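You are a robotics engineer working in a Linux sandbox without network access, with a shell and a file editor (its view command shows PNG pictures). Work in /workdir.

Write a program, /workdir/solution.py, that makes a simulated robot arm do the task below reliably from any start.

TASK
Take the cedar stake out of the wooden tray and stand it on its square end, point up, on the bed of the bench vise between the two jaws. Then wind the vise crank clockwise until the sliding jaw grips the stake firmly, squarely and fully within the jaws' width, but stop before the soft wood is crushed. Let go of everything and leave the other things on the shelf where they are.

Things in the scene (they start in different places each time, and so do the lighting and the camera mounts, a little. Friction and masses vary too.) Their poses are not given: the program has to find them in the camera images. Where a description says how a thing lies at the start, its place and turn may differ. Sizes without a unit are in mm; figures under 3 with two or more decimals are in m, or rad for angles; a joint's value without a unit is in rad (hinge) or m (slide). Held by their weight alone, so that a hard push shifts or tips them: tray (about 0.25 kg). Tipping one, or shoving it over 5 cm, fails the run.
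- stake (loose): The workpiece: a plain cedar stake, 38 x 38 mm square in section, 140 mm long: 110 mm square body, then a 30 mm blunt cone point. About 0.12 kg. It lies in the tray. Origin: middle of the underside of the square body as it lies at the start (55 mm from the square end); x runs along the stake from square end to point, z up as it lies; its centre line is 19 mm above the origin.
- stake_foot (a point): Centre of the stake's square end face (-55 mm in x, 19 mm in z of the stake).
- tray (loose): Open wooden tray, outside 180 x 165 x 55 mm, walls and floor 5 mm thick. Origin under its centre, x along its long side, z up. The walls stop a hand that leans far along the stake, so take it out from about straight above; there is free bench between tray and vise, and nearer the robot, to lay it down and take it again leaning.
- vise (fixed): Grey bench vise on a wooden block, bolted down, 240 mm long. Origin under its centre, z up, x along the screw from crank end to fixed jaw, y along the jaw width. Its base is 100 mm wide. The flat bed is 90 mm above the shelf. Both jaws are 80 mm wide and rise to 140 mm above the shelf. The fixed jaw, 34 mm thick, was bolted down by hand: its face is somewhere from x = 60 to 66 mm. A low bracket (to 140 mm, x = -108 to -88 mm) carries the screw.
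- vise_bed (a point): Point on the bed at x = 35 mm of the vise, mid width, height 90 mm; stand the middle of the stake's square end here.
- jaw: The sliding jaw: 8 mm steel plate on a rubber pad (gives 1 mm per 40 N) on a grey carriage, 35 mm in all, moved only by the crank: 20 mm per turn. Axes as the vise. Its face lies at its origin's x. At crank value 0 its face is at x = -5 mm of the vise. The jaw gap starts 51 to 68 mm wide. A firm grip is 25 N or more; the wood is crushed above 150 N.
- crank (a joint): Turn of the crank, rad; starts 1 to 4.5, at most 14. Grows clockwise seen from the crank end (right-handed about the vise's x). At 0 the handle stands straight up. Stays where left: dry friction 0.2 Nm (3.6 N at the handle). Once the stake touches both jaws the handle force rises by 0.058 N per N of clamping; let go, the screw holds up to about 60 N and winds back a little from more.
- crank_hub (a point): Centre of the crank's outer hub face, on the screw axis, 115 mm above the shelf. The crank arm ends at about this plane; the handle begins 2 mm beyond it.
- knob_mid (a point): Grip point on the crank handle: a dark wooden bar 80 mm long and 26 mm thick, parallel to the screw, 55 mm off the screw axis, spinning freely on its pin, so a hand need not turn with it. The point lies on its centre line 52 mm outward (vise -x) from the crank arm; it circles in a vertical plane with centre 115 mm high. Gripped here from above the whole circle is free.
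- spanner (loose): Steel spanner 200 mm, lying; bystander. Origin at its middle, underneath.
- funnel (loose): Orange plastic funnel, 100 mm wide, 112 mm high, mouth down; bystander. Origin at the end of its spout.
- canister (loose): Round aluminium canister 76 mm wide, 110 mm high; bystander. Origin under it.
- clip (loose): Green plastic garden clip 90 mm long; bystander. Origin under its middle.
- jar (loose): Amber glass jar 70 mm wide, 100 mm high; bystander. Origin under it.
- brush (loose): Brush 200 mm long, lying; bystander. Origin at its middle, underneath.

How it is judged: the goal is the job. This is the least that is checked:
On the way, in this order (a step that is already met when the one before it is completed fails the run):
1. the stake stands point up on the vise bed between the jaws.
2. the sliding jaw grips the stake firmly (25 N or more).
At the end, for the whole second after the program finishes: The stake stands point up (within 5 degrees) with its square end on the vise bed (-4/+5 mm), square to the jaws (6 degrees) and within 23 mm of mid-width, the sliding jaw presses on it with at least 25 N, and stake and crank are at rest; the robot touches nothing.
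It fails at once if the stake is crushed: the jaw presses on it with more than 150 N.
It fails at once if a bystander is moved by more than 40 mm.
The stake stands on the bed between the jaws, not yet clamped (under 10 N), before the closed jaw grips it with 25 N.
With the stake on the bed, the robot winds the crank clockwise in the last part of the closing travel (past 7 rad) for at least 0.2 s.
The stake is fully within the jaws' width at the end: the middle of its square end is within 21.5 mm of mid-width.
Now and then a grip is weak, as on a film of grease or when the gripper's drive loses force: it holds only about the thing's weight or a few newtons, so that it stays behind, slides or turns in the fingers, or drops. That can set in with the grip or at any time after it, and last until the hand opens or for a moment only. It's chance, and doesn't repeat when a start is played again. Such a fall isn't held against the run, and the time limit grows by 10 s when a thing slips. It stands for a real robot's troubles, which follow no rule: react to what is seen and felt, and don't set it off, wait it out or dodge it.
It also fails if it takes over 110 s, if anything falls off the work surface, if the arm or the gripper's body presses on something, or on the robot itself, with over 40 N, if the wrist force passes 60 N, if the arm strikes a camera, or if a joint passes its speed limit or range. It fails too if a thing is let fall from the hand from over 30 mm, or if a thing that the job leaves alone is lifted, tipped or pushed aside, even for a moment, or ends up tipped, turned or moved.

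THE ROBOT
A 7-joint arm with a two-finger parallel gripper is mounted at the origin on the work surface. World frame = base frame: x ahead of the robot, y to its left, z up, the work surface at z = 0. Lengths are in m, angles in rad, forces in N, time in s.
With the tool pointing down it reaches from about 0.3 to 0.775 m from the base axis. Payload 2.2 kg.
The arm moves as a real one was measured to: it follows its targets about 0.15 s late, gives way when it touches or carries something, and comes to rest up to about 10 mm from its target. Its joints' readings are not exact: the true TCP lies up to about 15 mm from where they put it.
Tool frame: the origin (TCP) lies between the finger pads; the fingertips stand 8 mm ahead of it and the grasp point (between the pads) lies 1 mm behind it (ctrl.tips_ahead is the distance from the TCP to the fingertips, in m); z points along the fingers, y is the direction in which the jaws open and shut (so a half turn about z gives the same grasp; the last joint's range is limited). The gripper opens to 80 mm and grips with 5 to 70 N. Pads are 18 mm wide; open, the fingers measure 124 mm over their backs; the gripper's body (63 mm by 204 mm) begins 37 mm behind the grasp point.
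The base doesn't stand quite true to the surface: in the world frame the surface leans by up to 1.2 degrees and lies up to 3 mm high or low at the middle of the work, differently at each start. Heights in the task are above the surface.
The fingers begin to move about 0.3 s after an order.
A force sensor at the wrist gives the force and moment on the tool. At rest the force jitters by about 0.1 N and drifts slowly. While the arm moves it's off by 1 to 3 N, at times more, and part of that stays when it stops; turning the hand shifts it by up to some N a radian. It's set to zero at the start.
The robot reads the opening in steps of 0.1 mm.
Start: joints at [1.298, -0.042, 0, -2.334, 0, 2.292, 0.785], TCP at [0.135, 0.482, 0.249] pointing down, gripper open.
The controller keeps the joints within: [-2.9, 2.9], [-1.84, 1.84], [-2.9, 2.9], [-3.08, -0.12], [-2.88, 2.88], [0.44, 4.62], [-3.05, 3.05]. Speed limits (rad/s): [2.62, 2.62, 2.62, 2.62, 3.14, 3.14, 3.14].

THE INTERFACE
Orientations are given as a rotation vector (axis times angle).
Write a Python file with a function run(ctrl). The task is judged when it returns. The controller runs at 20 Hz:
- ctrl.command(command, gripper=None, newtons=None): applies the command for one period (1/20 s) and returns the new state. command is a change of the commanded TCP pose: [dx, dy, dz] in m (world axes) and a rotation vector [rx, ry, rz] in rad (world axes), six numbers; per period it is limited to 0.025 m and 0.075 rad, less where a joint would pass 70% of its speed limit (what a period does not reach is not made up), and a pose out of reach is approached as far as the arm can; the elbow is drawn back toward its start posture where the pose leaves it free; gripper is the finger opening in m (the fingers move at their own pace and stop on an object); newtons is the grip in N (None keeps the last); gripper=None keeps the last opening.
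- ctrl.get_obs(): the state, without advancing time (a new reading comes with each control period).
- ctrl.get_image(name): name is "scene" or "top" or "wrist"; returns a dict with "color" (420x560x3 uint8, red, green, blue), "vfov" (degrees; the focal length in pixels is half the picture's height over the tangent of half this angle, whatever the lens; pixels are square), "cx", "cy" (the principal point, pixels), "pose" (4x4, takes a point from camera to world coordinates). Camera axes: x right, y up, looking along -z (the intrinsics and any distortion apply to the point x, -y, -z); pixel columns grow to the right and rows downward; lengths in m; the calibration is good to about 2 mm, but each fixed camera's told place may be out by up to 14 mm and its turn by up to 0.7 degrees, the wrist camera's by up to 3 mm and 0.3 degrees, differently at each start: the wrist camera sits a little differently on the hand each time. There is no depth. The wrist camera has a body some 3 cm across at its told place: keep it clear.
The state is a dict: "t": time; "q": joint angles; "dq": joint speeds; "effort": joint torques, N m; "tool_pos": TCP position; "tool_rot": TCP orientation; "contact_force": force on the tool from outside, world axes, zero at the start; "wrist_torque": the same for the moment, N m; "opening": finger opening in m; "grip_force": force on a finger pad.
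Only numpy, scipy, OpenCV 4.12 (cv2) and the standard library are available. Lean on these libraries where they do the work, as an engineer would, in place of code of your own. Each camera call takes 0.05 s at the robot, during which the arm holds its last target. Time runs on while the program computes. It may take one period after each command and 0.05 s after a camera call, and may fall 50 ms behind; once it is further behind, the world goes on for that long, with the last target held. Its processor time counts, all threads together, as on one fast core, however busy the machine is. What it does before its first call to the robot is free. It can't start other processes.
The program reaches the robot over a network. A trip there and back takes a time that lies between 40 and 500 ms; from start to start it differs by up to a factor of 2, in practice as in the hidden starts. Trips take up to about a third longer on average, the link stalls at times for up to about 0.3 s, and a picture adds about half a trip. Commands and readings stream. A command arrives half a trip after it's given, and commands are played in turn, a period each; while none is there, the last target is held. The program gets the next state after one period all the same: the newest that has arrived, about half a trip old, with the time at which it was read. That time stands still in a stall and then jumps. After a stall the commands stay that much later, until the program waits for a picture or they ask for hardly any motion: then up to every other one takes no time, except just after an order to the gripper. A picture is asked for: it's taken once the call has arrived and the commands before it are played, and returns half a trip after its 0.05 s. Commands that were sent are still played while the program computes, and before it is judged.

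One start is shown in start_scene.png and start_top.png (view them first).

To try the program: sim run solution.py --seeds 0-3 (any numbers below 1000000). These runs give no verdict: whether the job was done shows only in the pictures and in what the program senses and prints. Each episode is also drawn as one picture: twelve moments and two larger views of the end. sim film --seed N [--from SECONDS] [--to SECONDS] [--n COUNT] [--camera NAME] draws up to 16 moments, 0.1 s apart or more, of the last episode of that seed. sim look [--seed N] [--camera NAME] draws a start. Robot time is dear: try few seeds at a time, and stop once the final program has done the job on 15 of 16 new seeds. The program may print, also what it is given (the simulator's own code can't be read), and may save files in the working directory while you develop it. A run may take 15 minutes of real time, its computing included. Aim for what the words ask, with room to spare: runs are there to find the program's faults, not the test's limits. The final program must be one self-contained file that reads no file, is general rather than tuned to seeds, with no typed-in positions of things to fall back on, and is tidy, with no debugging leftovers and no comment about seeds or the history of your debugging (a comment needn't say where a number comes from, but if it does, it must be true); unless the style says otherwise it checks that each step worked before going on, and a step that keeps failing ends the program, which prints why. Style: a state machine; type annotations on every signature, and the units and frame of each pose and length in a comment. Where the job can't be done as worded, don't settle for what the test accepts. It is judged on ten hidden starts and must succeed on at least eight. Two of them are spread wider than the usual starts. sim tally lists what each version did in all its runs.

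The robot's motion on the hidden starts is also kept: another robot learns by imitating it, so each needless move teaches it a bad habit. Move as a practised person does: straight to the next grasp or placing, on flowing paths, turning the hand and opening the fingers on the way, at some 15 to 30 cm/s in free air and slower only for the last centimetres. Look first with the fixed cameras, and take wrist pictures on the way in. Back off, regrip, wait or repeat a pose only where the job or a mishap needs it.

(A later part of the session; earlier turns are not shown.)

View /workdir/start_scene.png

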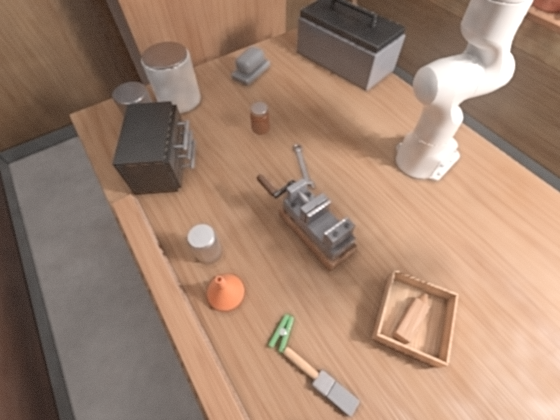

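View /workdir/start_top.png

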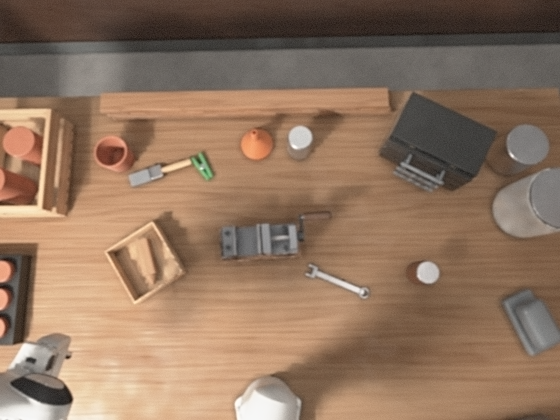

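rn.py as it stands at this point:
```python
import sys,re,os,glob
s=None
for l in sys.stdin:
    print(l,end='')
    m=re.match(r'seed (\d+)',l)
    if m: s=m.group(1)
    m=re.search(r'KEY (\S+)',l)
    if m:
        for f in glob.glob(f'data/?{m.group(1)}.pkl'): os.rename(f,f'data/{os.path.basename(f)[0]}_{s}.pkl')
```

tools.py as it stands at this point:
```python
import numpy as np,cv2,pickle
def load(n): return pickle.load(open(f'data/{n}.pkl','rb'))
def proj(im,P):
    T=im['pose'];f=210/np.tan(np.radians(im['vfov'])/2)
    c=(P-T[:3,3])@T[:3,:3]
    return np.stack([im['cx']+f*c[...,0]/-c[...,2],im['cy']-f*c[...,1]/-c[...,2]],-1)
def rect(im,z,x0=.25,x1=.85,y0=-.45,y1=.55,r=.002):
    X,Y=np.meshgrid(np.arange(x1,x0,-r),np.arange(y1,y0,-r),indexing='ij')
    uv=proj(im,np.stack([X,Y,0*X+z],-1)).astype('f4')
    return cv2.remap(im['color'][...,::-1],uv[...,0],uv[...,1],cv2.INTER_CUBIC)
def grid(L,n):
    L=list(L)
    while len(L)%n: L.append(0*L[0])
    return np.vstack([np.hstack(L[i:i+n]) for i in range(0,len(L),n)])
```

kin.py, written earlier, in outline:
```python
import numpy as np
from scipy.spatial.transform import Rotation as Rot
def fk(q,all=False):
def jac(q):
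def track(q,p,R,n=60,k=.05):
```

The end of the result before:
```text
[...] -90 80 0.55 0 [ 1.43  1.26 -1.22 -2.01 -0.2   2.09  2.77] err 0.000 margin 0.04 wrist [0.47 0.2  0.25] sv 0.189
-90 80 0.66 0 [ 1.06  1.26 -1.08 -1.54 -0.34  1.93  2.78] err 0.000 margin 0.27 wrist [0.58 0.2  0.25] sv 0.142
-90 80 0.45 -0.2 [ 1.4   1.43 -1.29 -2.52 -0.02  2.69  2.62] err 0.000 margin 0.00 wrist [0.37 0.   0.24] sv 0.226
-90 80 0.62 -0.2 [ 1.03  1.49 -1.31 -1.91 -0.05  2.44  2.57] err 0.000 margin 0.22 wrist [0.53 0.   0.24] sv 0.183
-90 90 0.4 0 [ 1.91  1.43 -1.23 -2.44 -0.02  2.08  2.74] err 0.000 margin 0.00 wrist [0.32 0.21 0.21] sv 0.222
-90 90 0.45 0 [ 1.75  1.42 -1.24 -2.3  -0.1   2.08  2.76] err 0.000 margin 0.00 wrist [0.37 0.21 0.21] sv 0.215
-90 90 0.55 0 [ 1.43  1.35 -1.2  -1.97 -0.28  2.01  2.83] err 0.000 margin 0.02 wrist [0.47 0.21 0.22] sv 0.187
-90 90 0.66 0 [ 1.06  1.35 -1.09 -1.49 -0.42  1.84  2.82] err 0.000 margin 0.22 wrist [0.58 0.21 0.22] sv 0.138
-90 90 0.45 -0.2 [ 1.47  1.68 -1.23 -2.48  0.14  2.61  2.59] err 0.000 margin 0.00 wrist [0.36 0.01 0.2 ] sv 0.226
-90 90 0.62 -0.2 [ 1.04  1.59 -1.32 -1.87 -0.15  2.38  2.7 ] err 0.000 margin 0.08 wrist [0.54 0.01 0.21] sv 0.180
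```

```bash
cd /workdir; cat > probe2.py <<'E'
import numpy as np, pickle
from scipy.spatial.transform import Rotation as Rot
def hand(yaw,pitch):
    return (Rot.from_rotvec([0,0,yaw])*Rot.from_rotvec([0,-pitch,0])*Rot.from_rotvec([np.pi,0,0]))
def run(ctrl):
    o=ctrl.get_obs();D={'log':[],'im':[]}
    for n in ('top','scene','wrist'): D[n]=ctrl.get_image(n)
    R=Rot.from_rotvec(o['tool_rot']).as_matrix()
    cur=np.r_[o['tool_pos'],np.arctan2(R[1,0],R[0,0]),0]
    def step(n,g=None):
        nonlocal cur
        d=np.r_[n[:3]-cur[:3],(hand(*n[3:])*hand(*cur[3:]).inv()).as_rotvec()]
        o=ctrl.command(d,gripper=g);cur=n;D['log'].append((n,o))
    def go(p,yaw,pitch,T,g=None,wait=0):
        a=cur;b=np.r_[p,np.radians([yaw,pitch])];N=int(T*20)
        for i in range(N):
            s=(i+1)/N;s=s*s*(3-2*s);step(a+s*(b-a),g)
        for i in range(wait): step(cur)
    def pic(): D['im'].append((len(D['log']),ctrl.get_image('wrist')))
    go([.47,.288,.22],8,0,2);pic();go([.47,.288,.22],8,0,.6);pic()
    go([.50,.288,.12],8,10,1,g=.056,wait=14);pic()
    go([.583,.0,.30],-90,60,2.5,wait=14);pic()
    go([.583,-.09,.26],-90,80,1,g=0,wait=14);pic()
    go([.583,-.09,.20],-90,80,1,wait=14);pic()
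    go([.583,-.09,.28],-90,60,1,g=.08)
    go([.583,-.2,.30],-90,0,1.6,wait=14);pic()
    go([.583,-.12,.24],-90,0,1,wait=14);pic()
    go([.583,-.29,.24],-90,0,1,wait=14);pic()
    go([.57,-.3,.24],-90,-35,1,wait=14);pic()
    go([.53,-.14,.22],0,40,2,wait=14);pic()
    go([.54,-.27,.2],0,40,1,wait=14);pic()
    k='%.7f'%abs(D['top']['pose'][0,3])
    pickle.dump(D,open(f'data/e{k}.pkl','wb'))
    print('KEY',k)
E
sim run probe2.py --seeds 24 | python3 rn.py; python3 -c "
from tools import *
D=load('e_24')
cv2.imwrite('m.png',grid([i['color'][...,::-1] for _,i in D['im']],3))"
```

View /workdir/m.png

```text
seed 24: ran (31.0 s)
  peaks (forces smoothed over 0.04 s; joint_speed as a share of its limit): {'wrist_N': 1.33, 'joint_speed': 0.71}
  printed:
    KEY 0.3168355
seed 24 drawn, picture: /workdir/pics/film_37_24.png
1 run
```

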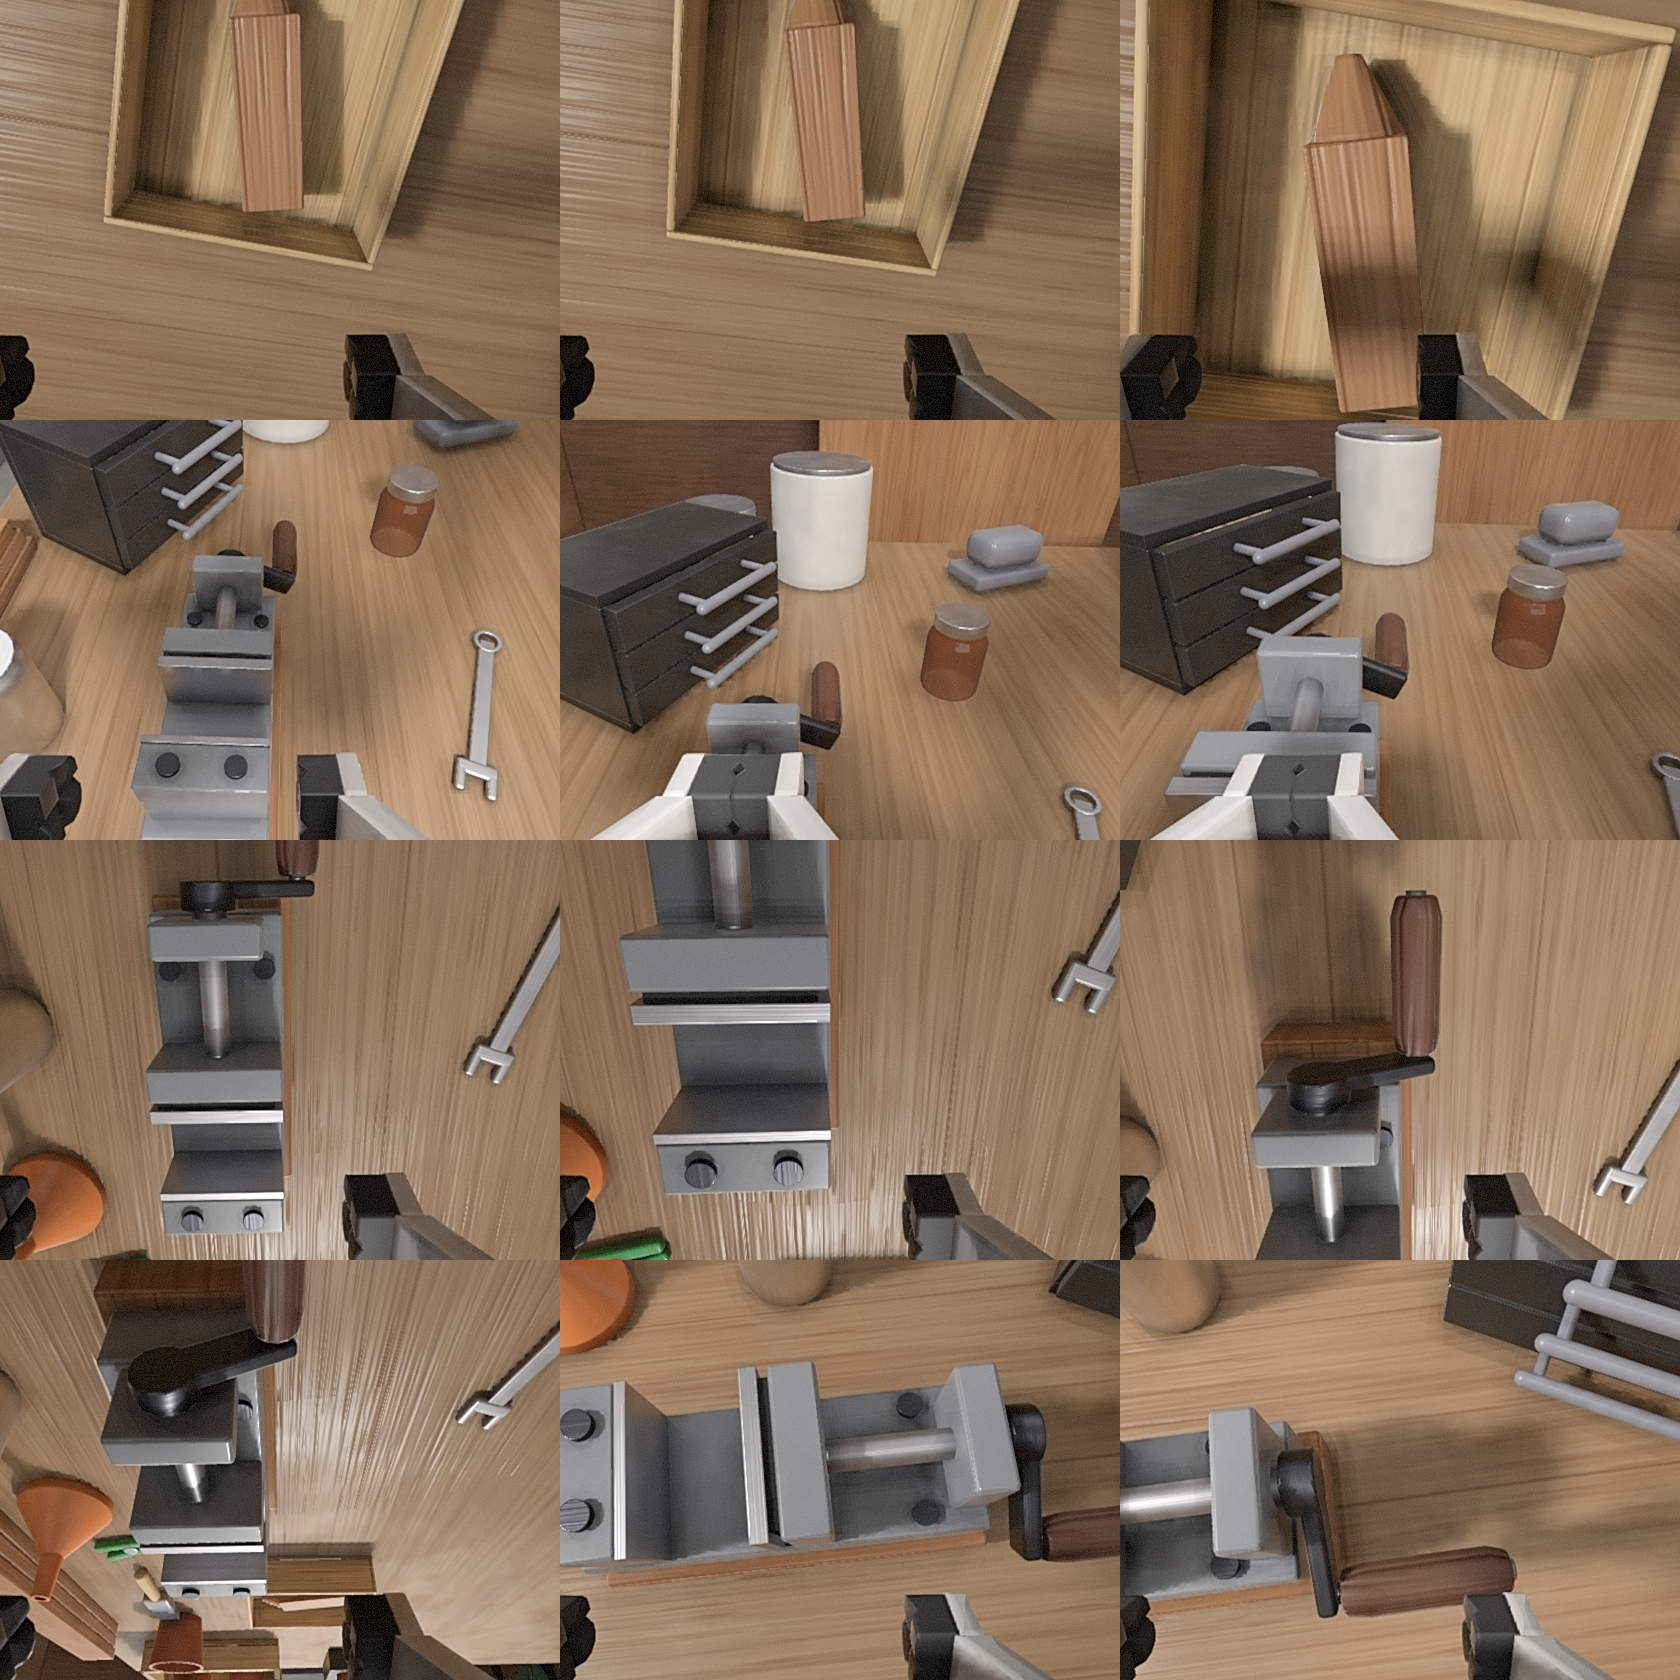

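```bash
cd /workdir; cat >> tools.py <<'E'
def plot(series,fn,W=1600,H=260):
    out=[]
    for name,x,Y in series:
        Y=np.array(Y,float).reshape(len(x),-1);x=np.array(x,float);im=np.full((H,W,3),255,np.uint8)
        lo,hi=np.nanmin(Y),np.nanmax(Y);hi+=1e-9
        px=lambda v:(60+(v-x.min())/(np.ptp(x)+1e-9)*(W-70));py=lambda v:H-18-(v-lo)/(hi-lo)*(H-36)
        for a,b,ax in((lo,hi,0),(x.min(),x.max(),1)):
            st=10**np.floor(np.log10((b-a)/(3 if ax==0 else 8)));st*=[1,2,5,10][np.searchsorted([8,16,40],(b-a)/st/(1 if ax==0 else 3))]
            for v in np.arange(np.ceil(a/st)*st,b,st):
                if ax==0: cv2.line(im,(60,int(py(v))),(W,int(py(v))),(220,)*3);cv2.putText(im,'%.4g'%round(v,6),(2,int(py(v))+4),0,.4,(0,0,0))
                else: cv2.line(im,(int(px(v)),0),(int(px(v)),H-16),(220,)*3);cv2.putText(im,'%.4g'%round(v,6),(int(px(v))-6,H-3),0,.4,(0,0,0))
        for k in range(Y.shape[1]):
            cv2.polylines(im,[np.c_[px(x),py(Y[:,k])].astype('i4')],False,[(0,0,255),(0,160,0),(255,0,0),(0,160,220),(200,0,200),(200,200,0),(0,0,0)][k%7],1,cv2.LINE_AA)
        cv2.putText(im,name,(70,14),0,.5,(0,0,0));out.append(im)
    cv2.imwrite(fn,np.vstack(out))
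E
python3 -c "
from tools import *
from kin import *
np.set_printoptions(precision=4,suppress=True,linewidth=200)
D=load('e_24');L=D['log'];n=np.arange(len(L))
C=np.array([l[0] for l in L]);g=lambda k:np.array([l[1][k] for l in L])
re=np.array([(Rot.from_rotvec(l[1]['tool_rot'])*Rot.from_matrix(hand(*l[0][3:])).inv()).as_rotvec() for l in L])
plot([('poserr mm',n,np.clip((g('tool_pos')-C[:,:3])*1e3,-40,40)),('roterr',n,np.clip(re,-.15,.15)),('q',n,g('q')),('F',n,g('contact_force')),('open',n,g('opening')),('t',n,g('t')-n*.05)],'m.png')
for k,im in D['im']:
  o=L[k-1][1];T=np.eye(4);T[:3,:3]=Rot.from_rotvec(o['tool_rot']).as_matrix();T[:3,3]=o['tool_pos']
  X=np.linalg.inv(T)@im['pose'];print(k,X[:3,3],Rot.from_matrix(X[:3,:3]).as_rotvec(),(fk(o['q'])-T)[:3,3],o['q'], (o['tool_pos']-C[k-1,:3])*1e3)
"
```

View /workdir/m.png

View /workdir/pics/film_37_24.png

```text
40 [ 0.0981  0.0503 -0.0806] [1.9262 2.1358 0.3878] [-0.      0.      0.0008] [ 0.8789  0.0728 -0.2724 -2.2636  0.0114  2.3298  1.089 ] [-37.2945  11.3598   5.1661]
52 [ 0.0777  0.0209 -0.0841] [2.0238 2.0241 0.3741] [-0.      0.      0.0008] [ 0.8062  0.1387 -0.2586 -2.1948  0.0338  2.3298  1.1552] [-2.5538 -2.4169 -0.1237]
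86 [ 0.0775  0.0208 -0.0841] [2.0243 2.0231 0.3702] [-0.0001 -0.      0.0008] [ 0.7128  0.3608 -0.177  -2.2394 -0.0098  2.7331  1.2004] [-3.0884 -1.0635 -1.354 ]
150 [ 0.0776  0.0208 -0.0844] [2.0239 2.0233 0.3703] [-0.      0.0007  0.0004] [ 0.9745  0.3883 -0.7696 -1.9236 -0.7774  1.8542  2.8978] [-0.8429  1.2841 -1.8244]
184 [ 0.0779  0.0208 -0.084 ] [2.0234 2.0238 0.3696] [0.     0.0008 0.0002] [ 1.0058  0.6582 -0.9333 -1.9748 -0.902   1.9178  3.015 ] [-4.3732  1.6144 -2.696 ]
218 [ 0.0776  0.0208 -0.0844] [2.0241 2.023  0.3705] [0.     0.0008 0.0001] [ 1.0364  0.8511 -0.9746 -1.975  -0.7806  2.0448  3.0335] [-3.7078 -0.0501 -0.466 ]
284 [ 0.0786  0.0196 -0.0825] [2.0201 2.0178 0.383 ] [-0.      0.      0.0008] [ 0.1821  0.2558 -0.5487 -1.8605  0.1395  2.0896  1.943 ] [-0.1266  1.6622 -3.1426]
318 [ 0.077   0.0205 -0.0838] [2.0245 2.0228 0.3702] [ 0.     -0.      0.0008] [ 0.0379  0.2558 -0.2536 -1.9794  0.0917  2.2007  2.0857] [-0.1174  2.0233 -3.5352]
352 [ 0.078   0.0207 -0.083 ] [2.0204 2.0192 0.3839] [-0.      0.      0.0008] [-0.2752  0.3833 -0.2016 -1.7896  0.0734  2.1802  1.8621] [-1.9116  2.546  -0.42  ]
386 [ 0.0778  0.0209 -0.0841] [2.0243 2.0174 0.3827] [-0.     -0.0004  0.0007] [-0.6623  0.5826  0.0512 -1.4683  0.4377  1.6822  1.6225] [-1.214   1.8638 -1.8777]
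440 [ 0.0774  0.021  -0.0844] [2.0255 2.0223 0.3694] [-0.0004  0.      0.0007] [-0.7692  0.0892  0.6212 -2.4693  0.9916  3.1321 -0.2644] [ 2.5316 -7.3755 -0.2771]
474 [ 0.0776  0.0208 -0.0843] [2.0243 2.0229 0.3705] [-0.0005  0.      0.0007] [-0.8072  0.2529  0.4147 -2.2714  0.9991  3.0394 -0.4946] [ 1.4503 -7.9591  2.5061]
```

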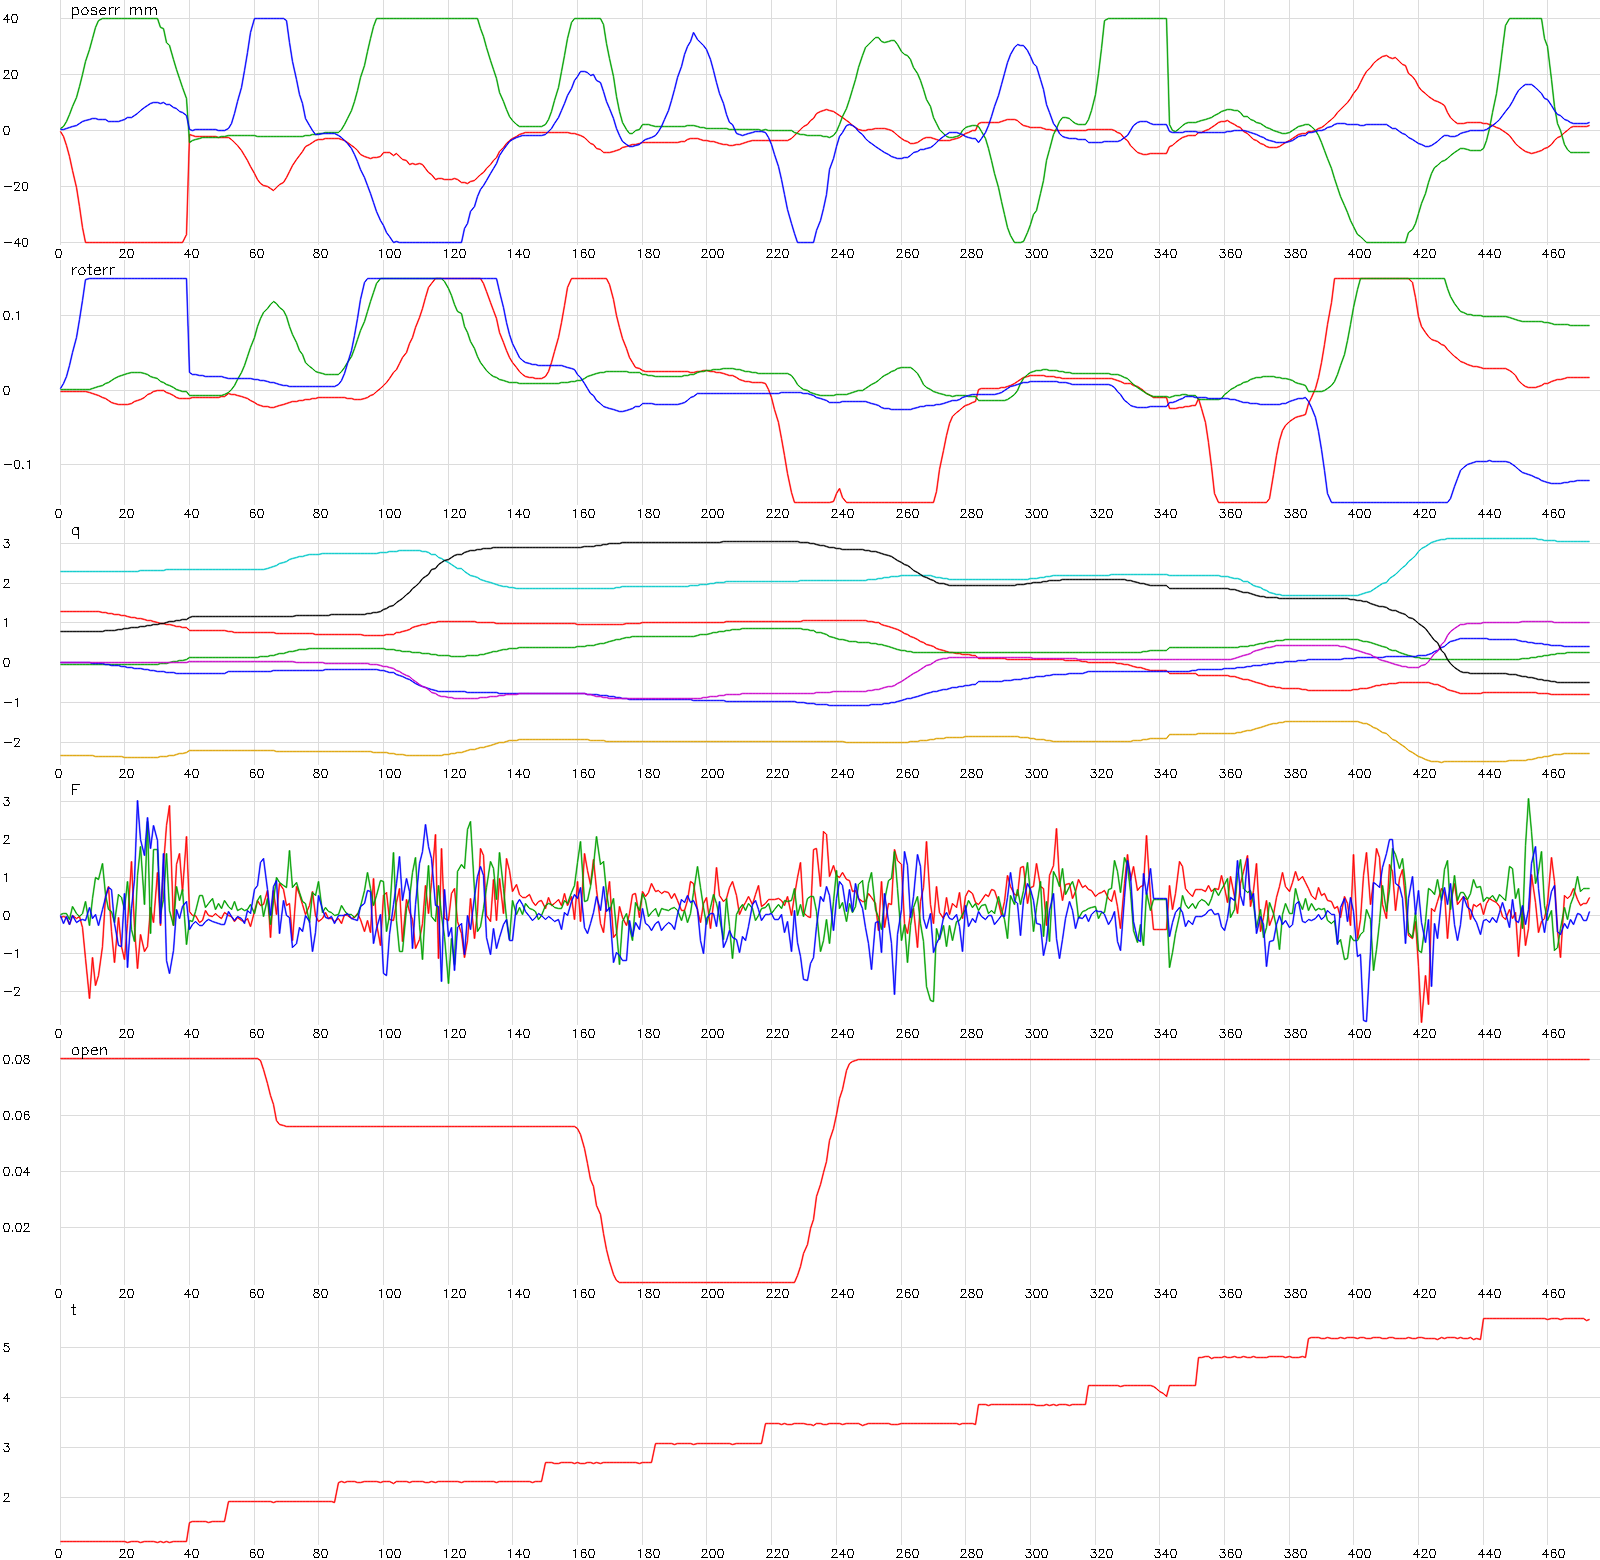

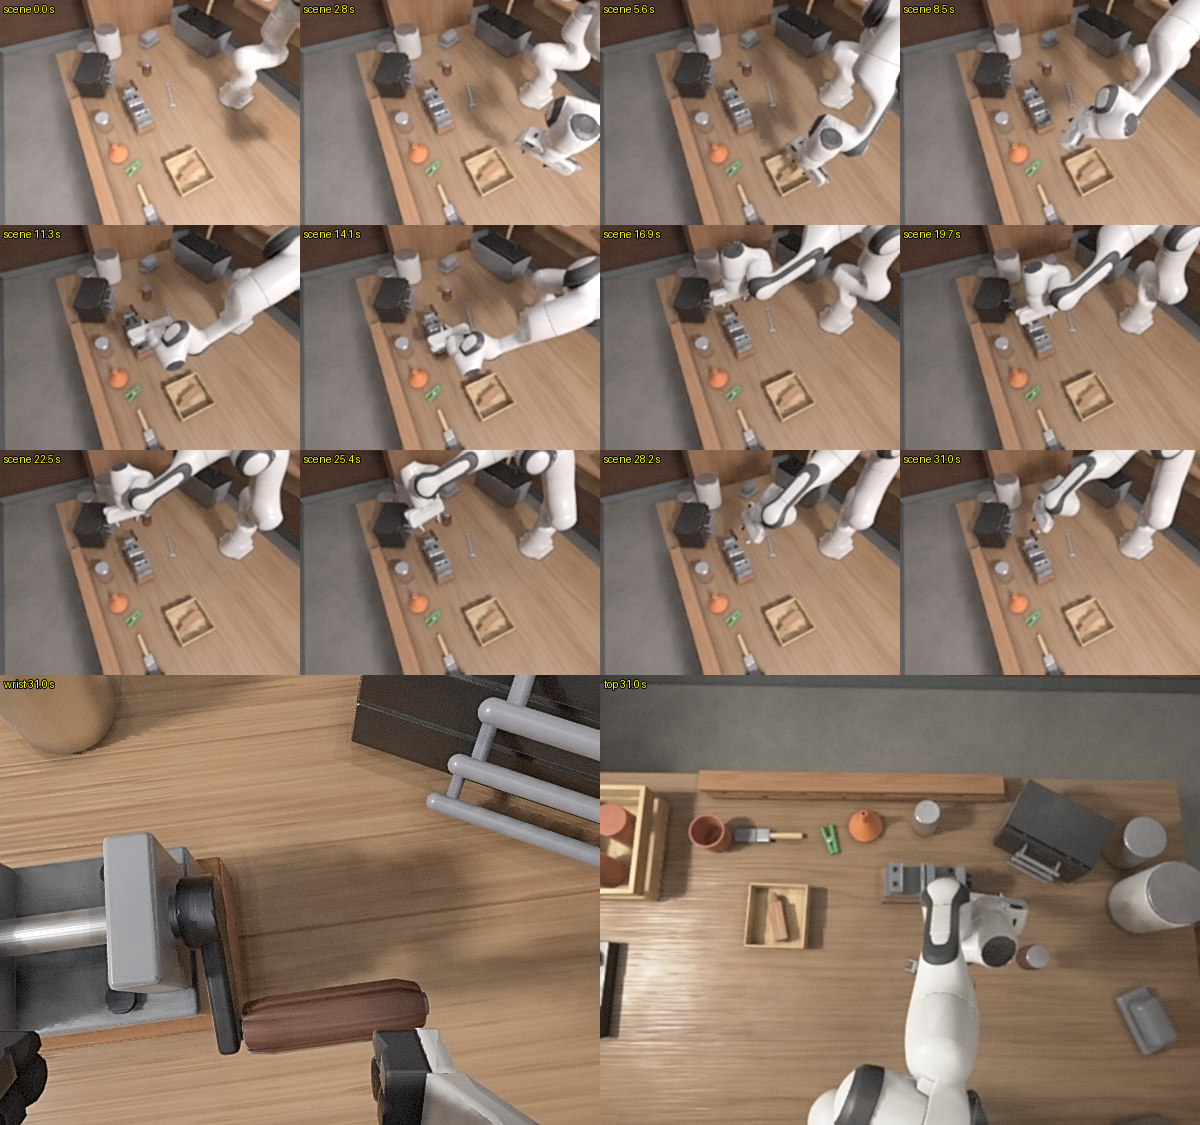

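```bash
cd /workdir; cat > meas.py <<'E'
from tools import *
from scipy.optimize import least_squares
D=load('e_24');I=[i for _,i in D['im']]
def ray(im,uv):
    f=210/np.tan(np.radians(im['vfov'])/2);d=im['pose'][:3,:3]@np.array([(uv[0]-im['cx'])/f,-(uv[1]-im['cy'])/f,-1]);return im['pose'][:3,3],d/np.linalg.norm(d)
def bp(im,uv,z):
    o,d=ray(im,uv);return o+d*(z-o[2])/d[2]
for z in (.135,.14,.145):
  P=[bp(I[6],uv,z) for uv in [(163,392),(283,392),(149,79),(262,80),(148,231),(282,231)]]
  print(z,np.round(P,4).tolist())
def vr(im,o,yaw,z):
    X,Y=np.meshgrid(np.arange(-.22,.14,.00025),np.arange(.07,-.06,-.00025))
    c,s=np.cos(yaw),np.sin(yaw)
    uv=proj(im,np.stack([o[0]+c*X-s*Y,o[1]+s*X+c*Y,0*X+z+o[2]],-1)).astype('f4')
    r=cv2.remap(im['color'][...,::-1],uv[...,0],uv[...,1],cv2.INTER_CUBIC)
    for x in range(-220,140,10):
        u=(x+220)*4;cv2.line(r,(u,0),(u,12),(0,255,255));cv2.putText(r,str(x),(u-12,25),0,.35,(0,255,255))
        for y in range(-60,70,10): cv2.circle(r,(u,(70-y)*4),1,(0,0,255),-1)
    return r
P=np.array([bp(I[6],uv,.14) for uv in [(163,392),(283,392),(149,79),(262,80),(150,113),(262,114)]])
a=P[:2].mean(0);b=P[2:].mean(0);d=(a-b)/np.linalg.norm(a-b);o=b+.098*d;o[2]=0;yaw=np.arctan2(d[1],d[0]);print(o,yaw)
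cv2.imwrite('m.png',np.vstack([vr(I[6],o,yaw,.14),vr(I[10],o,yaw,.14),vr(I[3],o,yaw,.14),vr(I[8],o,yaw,.115)]))
E
python3 meas.py
```

View /workdir/m.png

```text
0.135 [[0.6443, -0.0486, 0.135], [0.5602, -0.049, 0.135], [0.6319, -0.2593, 0.135], [0.5716, -0.2585, 0.135], [0.6418, -0.1711, 0.135], [0.5609, -0.1711, 0.135]]
0.14 [[0.6426, -0.0533, 0.14], [0.5602, -0.0537, 0.14], [0.6305, -0.2596, 0.14], [0.5714, -0.2588, 0.14], [0.6402, -0.1733, 0.14], [0.5609, -0.1732, 0.14]]
0.145 [[0.6409, -0.0579, 0.145], [0.5602, -0.0583, 0.145], [0.6291, -0.2599, 0.145], [0.5712, -0.2592, 0.145], [0.6386, -0.1754, 0.145], [0.5609, -0.1753, 0.145]]
[ 0.60136453 -0.15244439  0.        ] 1.5705511058601866
```

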